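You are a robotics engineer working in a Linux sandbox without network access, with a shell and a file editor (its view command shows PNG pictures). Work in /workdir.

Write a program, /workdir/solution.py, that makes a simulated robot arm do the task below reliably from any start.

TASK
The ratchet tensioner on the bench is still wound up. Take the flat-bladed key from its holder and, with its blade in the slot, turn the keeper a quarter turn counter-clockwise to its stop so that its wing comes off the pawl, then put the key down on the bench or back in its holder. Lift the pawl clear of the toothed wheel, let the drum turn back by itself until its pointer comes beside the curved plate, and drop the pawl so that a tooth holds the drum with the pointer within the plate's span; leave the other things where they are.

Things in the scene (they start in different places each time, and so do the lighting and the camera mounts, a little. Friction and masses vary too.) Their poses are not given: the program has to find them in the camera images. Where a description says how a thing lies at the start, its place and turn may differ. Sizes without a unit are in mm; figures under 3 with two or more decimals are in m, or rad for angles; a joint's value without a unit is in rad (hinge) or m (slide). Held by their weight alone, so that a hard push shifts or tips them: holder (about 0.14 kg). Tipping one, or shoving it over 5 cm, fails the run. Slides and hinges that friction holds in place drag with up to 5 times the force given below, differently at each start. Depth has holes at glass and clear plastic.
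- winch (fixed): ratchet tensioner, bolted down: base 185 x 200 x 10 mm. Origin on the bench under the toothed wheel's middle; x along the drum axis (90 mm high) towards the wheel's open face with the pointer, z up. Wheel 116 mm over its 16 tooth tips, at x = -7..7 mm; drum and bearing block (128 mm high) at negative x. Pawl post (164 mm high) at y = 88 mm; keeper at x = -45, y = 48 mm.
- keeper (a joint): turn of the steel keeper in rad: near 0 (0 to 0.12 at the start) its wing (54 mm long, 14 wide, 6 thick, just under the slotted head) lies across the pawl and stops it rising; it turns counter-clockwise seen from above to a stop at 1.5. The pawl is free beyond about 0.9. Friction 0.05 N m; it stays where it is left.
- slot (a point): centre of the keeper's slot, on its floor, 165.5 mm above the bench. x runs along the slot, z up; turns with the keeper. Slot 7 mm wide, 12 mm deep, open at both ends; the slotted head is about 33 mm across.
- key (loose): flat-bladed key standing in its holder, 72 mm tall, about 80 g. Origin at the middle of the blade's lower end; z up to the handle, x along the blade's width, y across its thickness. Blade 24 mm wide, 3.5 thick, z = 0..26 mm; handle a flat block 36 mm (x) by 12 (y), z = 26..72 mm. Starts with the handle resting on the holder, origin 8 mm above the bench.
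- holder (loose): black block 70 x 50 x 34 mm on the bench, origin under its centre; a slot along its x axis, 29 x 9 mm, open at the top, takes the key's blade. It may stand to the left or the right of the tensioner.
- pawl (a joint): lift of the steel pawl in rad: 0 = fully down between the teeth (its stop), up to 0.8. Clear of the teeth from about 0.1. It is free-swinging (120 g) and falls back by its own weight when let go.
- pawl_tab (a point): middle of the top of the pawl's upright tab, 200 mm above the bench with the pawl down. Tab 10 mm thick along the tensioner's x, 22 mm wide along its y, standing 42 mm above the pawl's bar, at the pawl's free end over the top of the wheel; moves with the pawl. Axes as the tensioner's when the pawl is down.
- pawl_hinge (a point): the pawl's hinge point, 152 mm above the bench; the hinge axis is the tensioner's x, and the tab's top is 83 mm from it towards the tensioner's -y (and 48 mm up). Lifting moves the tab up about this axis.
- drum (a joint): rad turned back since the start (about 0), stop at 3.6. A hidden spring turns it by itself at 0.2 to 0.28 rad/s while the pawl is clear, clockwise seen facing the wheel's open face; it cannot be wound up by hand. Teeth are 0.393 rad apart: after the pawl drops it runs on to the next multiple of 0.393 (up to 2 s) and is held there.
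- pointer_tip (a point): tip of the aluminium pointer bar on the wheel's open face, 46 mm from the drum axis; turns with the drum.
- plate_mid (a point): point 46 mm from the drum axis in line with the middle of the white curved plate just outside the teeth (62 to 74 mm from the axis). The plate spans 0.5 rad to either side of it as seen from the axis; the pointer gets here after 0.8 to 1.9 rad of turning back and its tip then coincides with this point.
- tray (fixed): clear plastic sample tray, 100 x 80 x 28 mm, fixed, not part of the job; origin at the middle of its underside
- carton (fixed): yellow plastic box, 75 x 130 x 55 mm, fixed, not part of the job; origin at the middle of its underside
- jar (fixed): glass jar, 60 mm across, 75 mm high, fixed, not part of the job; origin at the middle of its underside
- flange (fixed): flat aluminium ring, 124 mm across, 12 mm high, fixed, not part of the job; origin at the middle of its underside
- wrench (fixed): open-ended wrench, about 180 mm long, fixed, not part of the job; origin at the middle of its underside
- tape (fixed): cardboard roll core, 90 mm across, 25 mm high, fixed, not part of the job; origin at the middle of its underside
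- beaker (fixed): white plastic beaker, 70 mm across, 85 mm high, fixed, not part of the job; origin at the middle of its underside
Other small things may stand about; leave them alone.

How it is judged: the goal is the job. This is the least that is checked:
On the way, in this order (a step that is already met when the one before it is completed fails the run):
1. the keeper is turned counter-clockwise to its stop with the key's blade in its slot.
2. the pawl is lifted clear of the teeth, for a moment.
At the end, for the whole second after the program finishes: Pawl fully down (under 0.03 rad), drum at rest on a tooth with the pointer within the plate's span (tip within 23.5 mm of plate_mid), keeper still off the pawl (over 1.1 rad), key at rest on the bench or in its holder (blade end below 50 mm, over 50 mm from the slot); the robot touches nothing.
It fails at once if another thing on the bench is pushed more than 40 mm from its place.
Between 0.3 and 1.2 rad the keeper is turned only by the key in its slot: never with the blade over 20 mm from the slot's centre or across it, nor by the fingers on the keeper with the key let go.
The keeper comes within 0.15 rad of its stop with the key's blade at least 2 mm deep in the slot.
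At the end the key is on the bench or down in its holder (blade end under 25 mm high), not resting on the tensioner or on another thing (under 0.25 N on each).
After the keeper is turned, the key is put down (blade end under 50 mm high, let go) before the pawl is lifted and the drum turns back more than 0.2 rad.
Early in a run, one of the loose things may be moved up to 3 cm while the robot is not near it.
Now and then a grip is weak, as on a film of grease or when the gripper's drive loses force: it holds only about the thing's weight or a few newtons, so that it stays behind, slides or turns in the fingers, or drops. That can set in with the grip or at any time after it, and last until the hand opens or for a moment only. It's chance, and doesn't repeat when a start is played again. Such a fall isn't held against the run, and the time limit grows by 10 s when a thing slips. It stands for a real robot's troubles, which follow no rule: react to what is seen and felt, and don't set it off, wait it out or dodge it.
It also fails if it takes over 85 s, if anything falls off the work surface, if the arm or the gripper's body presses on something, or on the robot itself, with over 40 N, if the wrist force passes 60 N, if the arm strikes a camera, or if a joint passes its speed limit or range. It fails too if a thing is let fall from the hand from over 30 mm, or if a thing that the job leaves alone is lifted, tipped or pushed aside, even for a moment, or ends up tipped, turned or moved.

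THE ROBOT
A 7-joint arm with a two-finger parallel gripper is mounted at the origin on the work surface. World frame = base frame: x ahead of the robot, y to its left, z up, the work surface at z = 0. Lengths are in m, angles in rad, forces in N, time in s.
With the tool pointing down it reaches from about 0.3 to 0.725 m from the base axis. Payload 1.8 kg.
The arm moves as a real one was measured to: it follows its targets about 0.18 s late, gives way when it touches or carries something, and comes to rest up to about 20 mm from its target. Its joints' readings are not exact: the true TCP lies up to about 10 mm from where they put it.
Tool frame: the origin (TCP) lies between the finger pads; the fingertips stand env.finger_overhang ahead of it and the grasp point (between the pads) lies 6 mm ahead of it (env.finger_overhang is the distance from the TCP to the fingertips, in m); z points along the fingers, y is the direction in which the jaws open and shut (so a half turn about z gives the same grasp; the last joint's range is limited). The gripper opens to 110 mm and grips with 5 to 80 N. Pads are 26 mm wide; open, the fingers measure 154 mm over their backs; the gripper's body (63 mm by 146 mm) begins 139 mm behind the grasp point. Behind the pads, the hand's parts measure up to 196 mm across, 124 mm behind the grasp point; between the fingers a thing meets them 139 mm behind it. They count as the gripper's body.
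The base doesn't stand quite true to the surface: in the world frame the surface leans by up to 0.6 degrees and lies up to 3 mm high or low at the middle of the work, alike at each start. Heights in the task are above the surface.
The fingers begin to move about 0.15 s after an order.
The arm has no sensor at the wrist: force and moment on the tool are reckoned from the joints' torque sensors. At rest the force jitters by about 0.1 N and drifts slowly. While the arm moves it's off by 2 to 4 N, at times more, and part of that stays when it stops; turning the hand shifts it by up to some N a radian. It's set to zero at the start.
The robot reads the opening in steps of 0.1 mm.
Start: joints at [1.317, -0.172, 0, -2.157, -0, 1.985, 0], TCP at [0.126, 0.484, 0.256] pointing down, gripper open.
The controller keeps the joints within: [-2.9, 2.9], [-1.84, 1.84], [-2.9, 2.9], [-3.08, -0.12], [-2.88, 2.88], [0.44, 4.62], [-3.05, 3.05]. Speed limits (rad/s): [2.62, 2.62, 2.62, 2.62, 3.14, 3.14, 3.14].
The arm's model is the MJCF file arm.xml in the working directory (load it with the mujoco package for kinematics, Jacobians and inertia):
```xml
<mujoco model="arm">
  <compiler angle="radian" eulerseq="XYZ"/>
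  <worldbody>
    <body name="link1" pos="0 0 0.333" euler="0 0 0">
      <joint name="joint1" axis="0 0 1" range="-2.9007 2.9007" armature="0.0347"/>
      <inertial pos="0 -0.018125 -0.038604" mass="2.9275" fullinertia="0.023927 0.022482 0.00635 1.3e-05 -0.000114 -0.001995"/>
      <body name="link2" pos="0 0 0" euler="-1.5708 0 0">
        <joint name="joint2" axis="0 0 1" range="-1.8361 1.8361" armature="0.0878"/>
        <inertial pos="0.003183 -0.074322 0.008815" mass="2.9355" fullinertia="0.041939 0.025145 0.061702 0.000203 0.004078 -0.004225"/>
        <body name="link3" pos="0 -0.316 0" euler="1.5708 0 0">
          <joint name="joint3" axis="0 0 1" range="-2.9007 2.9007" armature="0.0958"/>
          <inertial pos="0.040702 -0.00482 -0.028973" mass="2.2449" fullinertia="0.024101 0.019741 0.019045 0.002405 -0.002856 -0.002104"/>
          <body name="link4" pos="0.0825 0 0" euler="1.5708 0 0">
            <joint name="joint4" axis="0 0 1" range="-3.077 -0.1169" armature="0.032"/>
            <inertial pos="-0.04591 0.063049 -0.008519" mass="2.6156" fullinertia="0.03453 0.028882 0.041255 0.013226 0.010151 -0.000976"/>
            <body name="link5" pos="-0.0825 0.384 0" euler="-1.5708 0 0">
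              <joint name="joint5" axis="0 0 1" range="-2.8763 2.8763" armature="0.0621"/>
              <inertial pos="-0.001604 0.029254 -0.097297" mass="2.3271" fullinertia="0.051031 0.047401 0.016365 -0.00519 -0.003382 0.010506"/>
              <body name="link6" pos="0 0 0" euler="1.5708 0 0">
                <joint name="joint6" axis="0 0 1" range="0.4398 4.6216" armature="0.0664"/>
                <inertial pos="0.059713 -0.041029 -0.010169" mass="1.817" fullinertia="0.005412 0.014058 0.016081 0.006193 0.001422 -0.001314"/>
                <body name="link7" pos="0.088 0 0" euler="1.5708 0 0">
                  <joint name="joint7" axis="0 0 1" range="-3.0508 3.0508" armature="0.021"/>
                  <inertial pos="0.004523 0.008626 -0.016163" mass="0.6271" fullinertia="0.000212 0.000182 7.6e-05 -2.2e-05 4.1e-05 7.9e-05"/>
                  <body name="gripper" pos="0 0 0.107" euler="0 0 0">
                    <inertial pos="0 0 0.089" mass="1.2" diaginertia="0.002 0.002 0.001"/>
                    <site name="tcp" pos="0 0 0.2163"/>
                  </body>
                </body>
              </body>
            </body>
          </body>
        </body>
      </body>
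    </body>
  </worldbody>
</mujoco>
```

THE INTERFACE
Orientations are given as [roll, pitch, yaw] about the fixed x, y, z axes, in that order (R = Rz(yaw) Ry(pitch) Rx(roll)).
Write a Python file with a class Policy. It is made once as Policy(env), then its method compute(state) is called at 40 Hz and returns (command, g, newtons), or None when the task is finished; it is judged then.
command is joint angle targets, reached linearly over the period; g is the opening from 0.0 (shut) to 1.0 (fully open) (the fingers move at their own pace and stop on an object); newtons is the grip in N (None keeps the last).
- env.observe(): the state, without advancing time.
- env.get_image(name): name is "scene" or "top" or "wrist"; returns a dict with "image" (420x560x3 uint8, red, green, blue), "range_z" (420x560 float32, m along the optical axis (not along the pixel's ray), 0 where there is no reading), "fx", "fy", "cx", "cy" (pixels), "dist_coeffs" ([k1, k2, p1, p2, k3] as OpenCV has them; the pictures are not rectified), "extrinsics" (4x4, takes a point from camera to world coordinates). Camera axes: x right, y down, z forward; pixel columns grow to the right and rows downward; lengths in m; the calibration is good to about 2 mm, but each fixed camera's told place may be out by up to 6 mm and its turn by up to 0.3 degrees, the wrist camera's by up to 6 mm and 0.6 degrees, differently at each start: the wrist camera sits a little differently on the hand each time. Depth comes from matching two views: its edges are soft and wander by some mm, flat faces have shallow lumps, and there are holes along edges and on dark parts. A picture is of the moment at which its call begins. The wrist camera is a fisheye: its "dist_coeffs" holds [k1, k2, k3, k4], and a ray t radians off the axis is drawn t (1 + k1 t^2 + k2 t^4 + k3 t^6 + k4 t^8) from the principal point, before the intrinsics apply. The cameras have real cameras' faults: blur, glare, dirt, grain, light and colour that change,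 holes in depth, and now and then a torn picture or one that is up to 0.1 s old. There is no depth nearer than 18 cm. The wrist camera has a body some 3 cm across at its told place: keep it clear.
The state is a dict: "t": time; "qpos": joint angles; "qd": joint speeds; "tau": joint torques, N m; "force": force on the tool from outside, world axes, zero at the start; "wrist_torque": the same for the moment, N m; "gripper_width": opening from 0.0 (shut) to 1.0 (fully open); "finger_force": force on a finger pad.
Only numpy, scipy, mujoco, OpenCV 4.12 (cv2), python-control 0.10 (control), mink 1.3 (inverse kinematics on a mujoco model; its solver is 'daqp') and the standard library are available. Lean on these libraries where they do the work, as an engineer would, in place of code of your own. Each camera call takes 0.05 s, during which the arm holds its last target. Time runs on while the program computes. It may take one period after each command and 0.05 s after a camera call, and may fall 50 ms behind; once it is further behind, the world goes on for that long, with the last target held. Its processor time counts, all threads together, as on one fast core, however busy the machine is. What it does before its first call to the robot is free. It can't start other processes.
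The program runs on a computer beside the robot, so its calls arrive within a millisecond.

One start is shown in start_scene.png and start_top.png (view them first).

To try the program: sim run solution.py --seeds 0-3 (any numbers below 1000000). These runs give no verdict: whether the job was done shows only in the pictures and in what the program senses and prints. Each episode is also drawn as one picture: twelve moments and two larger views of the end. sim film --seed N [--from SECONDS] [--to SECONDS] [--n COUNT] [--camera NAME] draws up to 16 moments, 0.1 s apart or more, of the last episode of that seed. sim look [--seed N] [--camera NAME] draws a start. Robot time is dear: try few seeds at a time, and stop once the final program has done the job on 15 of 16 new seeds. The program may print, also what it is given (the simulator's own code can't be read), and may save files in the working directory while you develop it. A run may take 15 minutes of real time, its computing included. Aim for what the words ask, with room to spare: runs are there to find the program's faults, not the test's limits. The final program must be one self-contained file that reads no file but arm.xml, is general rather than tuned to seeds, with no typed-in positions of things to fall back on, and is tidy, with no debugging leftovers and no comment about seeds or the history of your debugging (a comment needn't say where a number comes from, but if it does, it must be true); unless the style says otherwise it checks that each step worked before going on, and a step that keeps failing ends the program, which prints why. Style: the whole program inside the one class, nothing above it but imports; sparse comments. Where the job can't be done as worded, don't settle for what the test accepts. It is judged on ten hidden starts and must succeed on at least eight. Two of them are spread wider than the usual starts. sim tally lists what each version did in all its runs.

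View /workdir/start_scene.png

View /workdir/start_top.png

```bash
cd /workdir; ls -la; sim --help; cat arm.xml | head -5; nproc; python -V
```

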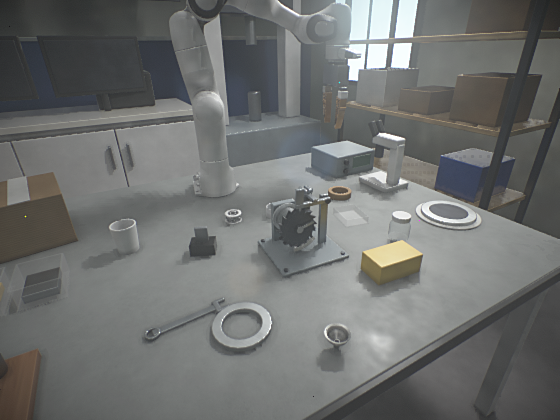

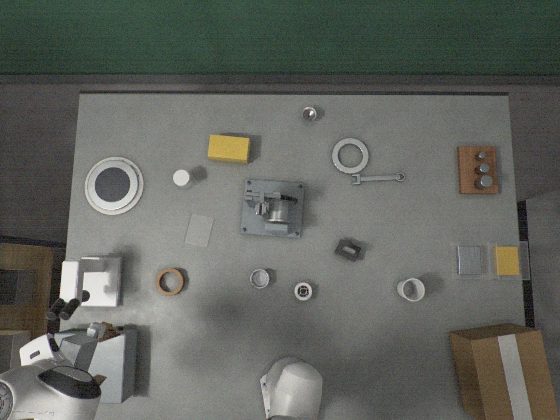

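```text
total 708
drwxr-xr-x  3 agent agent   4096 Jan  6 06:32 .
drwxr-xr-x 23 root  root    4096 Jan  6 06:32 ..
-rw-r--r--  1 agent agent   2521 Jan  1  1970 arm.xml
drwxr-xr-x  2 agent agent   4096 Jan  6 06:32 pics
-rw-r--r--  1 agent agent 286170 Jan  1  1970 start_scene.png
-rw-r--r--  1 agent agent 420601 Jan  1  1970 start_top.png
usage: sim [-h] {run,look,film,tally} ...

positional arguments:
  {run,look,film,tally}

options:
  -h, --help            show this help message and exit
<mujoco model="arm">
  <compiler angle="radian" eulerseq="XYZ"/>
  <worldbody>
    <body name="link1" pos="0 0 0.333" euler="0 0 0">
      <joint name="joint1" axis="0 0 1" range="-2.9007 2.9007" armature="0.0347"/>
4
Python 3.13.15
```

```bash
cd /workdir; for c in run look film tally; do sim $c --help; done; ls pics; sim tally; pip list 2>/dev/null
```

```text
usage: sim run [-h] [--seeds SEEDS] [--film] program

positional arguments:
  program

options:
  -h, --help     show this help message and exit
  --seeds SEEDS
  --film
usage: sim look [-h] [--seed SEED] [--camera CAMERA]

options:
  -h, --help       show this help message and exit
  --seed SEED
  --camera CAMERA
usage: sim film [-h] [--seed SEED] [--from START] [--to STOP] [--n N]
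                [--camera CAMERA]

options:
  -h, --help       show this help message and exit
  --seed SEED
  --from START
  --to STOP
  --n N
  --camera CAMERA
usage: sim tally [-h] [program]

positional arguments:
  program

options:
  -h, --help  show this help message and exit
no runs yet
```

```bash
cd /workdir; sim look --seed 1 --camera wrist; sim look --seed 1 --camera scene; sim look --seed 2 --camera top; ls pics
mkdir -p dev; cat > dev/cap0.py <<'E'
import numpy as np, pickle, time
class Policy:
    def __init__(s, env):
        s.env=env
        print([a for a in dir(env) if not a.startswith('_')], env.finger_overhang)
    def compute(s, st):
        d={n:s.env.get_image(n) for n in ('scene','top','wrist')}
        d['st']=st
        print(st)
        for n in ('scene','top','wrist'): print(n,{k:v for k,v in d[n].items() if k not in('image','range_z')})
        pickle.dump(d,open('/workdir/dev/c0_%d.pkl'%int(time.time()*1000),'wb'))
        return None
E
sim run dev/cap0.py --seeds 0
```

```text
picture: /workdir/pics/look_1.png
picture: /workdir/pics/look_2.png
picture: /workdir/pics/look_3.png
look_1.png
look_2.png
look_3.png
seed 0: ran (1.45 s)
  peaks (forces smoothed over 0.04 s; joint_speed as a share of its limit): {'wrist_N': 0.05, 'joint_speed': 0.0}
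  printed:
    ['Unreachable', 'finger_overhang', 'get_image', 'observe'] 0.025
    {'t': 0.0, 'qpos': array([ 1.31698967e+00, -1.66066670e-01,  2.01041781e-05, -2.15691841e+00,
            3.85832204e-08,  1.98517381e+00,  1.97623059e-05]), 'qd': array([-2.58399828e-03, -1.29285416e-03, -2.05608811e-03,  6.35233262e-05,
            1.32175001e-03,  4.23155934e-03,  5.15812977e-04]), 'tau': array([ -0.27504725, -28.11363904,  -0.47537474,  25.64830332,
             0.73456792,   2.76601278,  -0.04935521]), 'force': array([0., 0., 0.]), 'wrist_torque': array([-0.00270967, -0.00175272, -0.00407577]), 'finger_force': 0.0, 'gripper_width': 0.9999095022624434}
    scene {'fx': 321.71999999999997, 'fy': 321.71999999999997, 'cx': 279.5, 'cy': 209.5, 'dist_coeffs': array([0., 0., 0., 0., 0.]), 'extrinsics': array([[ 0.48685519,  0.41279457, -0.76978741,  1.18650482],
           [ 0.87347647, -0.22675046,  0.43083998, -0.34716943],
           [ 0.00329875, -0.88214787, -0.47096099,  0.53195627],
           [ 0.        ,  0.        ,  0.        ,  1.        ]])}
    top {'fx': 403.42750000000007, 'fy': 403.2991666666667, 'cx': 281.775, 'cy': 209.22583333333333, 'dist_coeffs': array([ 7.630e-03, -4.988e-02, -9.000e-05, -4.700e-04,  3.309e-02]), 'extrinsics': array([[-7.31992680e-03, -9.89497252e-01,  1.44366223e-01,
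             3.64742193e-01],
           [-9.99970320e-01,  7.59023429e-03,  1.32168334e-03,
             5.40861951e-03],
           [-2.40357549e-03, -1.44352264e-01, -9.89523444e-01,
             1.33669122e+00],
           [ 0.00000000e+00,  0.00000000e+00,  0.00000000e+00,
             1.00000000e+00]])}
    wrist {'fx': 232.00187499999998, 'fy': 232.29062500000003, 'cx': 276.4025, 'cy': 208.84375, 'dist_coeffs': array([-1.84e-02, -1.22e-03, -1.33e-03,  4.00e-05]), 'extrinsics': array([[ 9.67721549e-01, -2.46861535e-01, -5.07383983e-02,
             1.55690039e-01],
           [-2.52021460e-01, -9.47560823e-01, -1.96503614e-01,
             5.43742291e-01],
           [ 4.31465372e-04,  2.02947947e-01, -9.79189432e-01,
             4.49458028e-01],
           [ 0.00000000e+00,  0.00000000e+00,  0.00000000e+00,
             1.00000000e+00]])}
1 run
```

View /workdir/pics/look_1.png

View /workdir/pics/look_2.png

View /workdir/pics/look_3.png

```bash
cd /workdir; ls -la pics dev; python -c "import matplotlib; print('mpl')"; python -c "import cv2,mink,mujoco;print(mujoco.__version__)"
```

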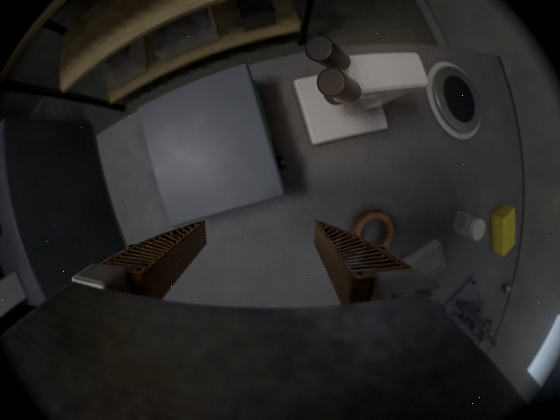

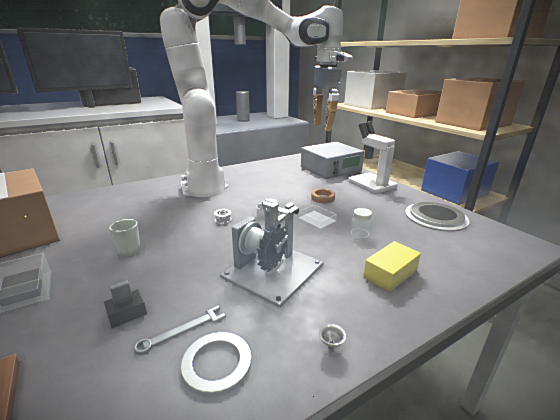

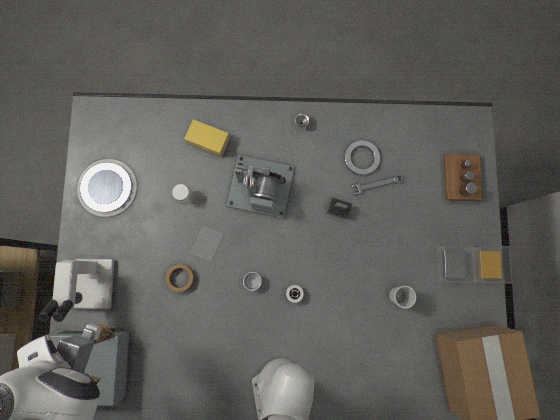

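```text
dev:
total 4840
drwxr-xr-x 2 agent agent    4096 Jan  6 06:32 .
drwxr-xr-x 4 agent agent    4096 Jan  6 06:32 ..
-rw-r--r-- 1 agent agent 4941073 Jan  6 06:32 c0_1799217155422.pkl
-rw-r--r-- 1 agent agent     514 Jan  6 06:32 cap0.py

pics:
total 988
drwxr-xr-x 2 agent agent   4096 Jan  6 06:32 .
drwxr-xr-x 4 agent agent   4096 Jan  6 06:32 ..
-rw-r--r-- 1 agent agent 262395 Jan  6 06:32 look_1.png
-rw-r--r-- 1 agent agent 333302 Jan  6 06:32 look_2.png
-rw-r--r-- 1 agent agent 400335 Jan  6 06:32 look_3.png
mpl
3.10.0
```

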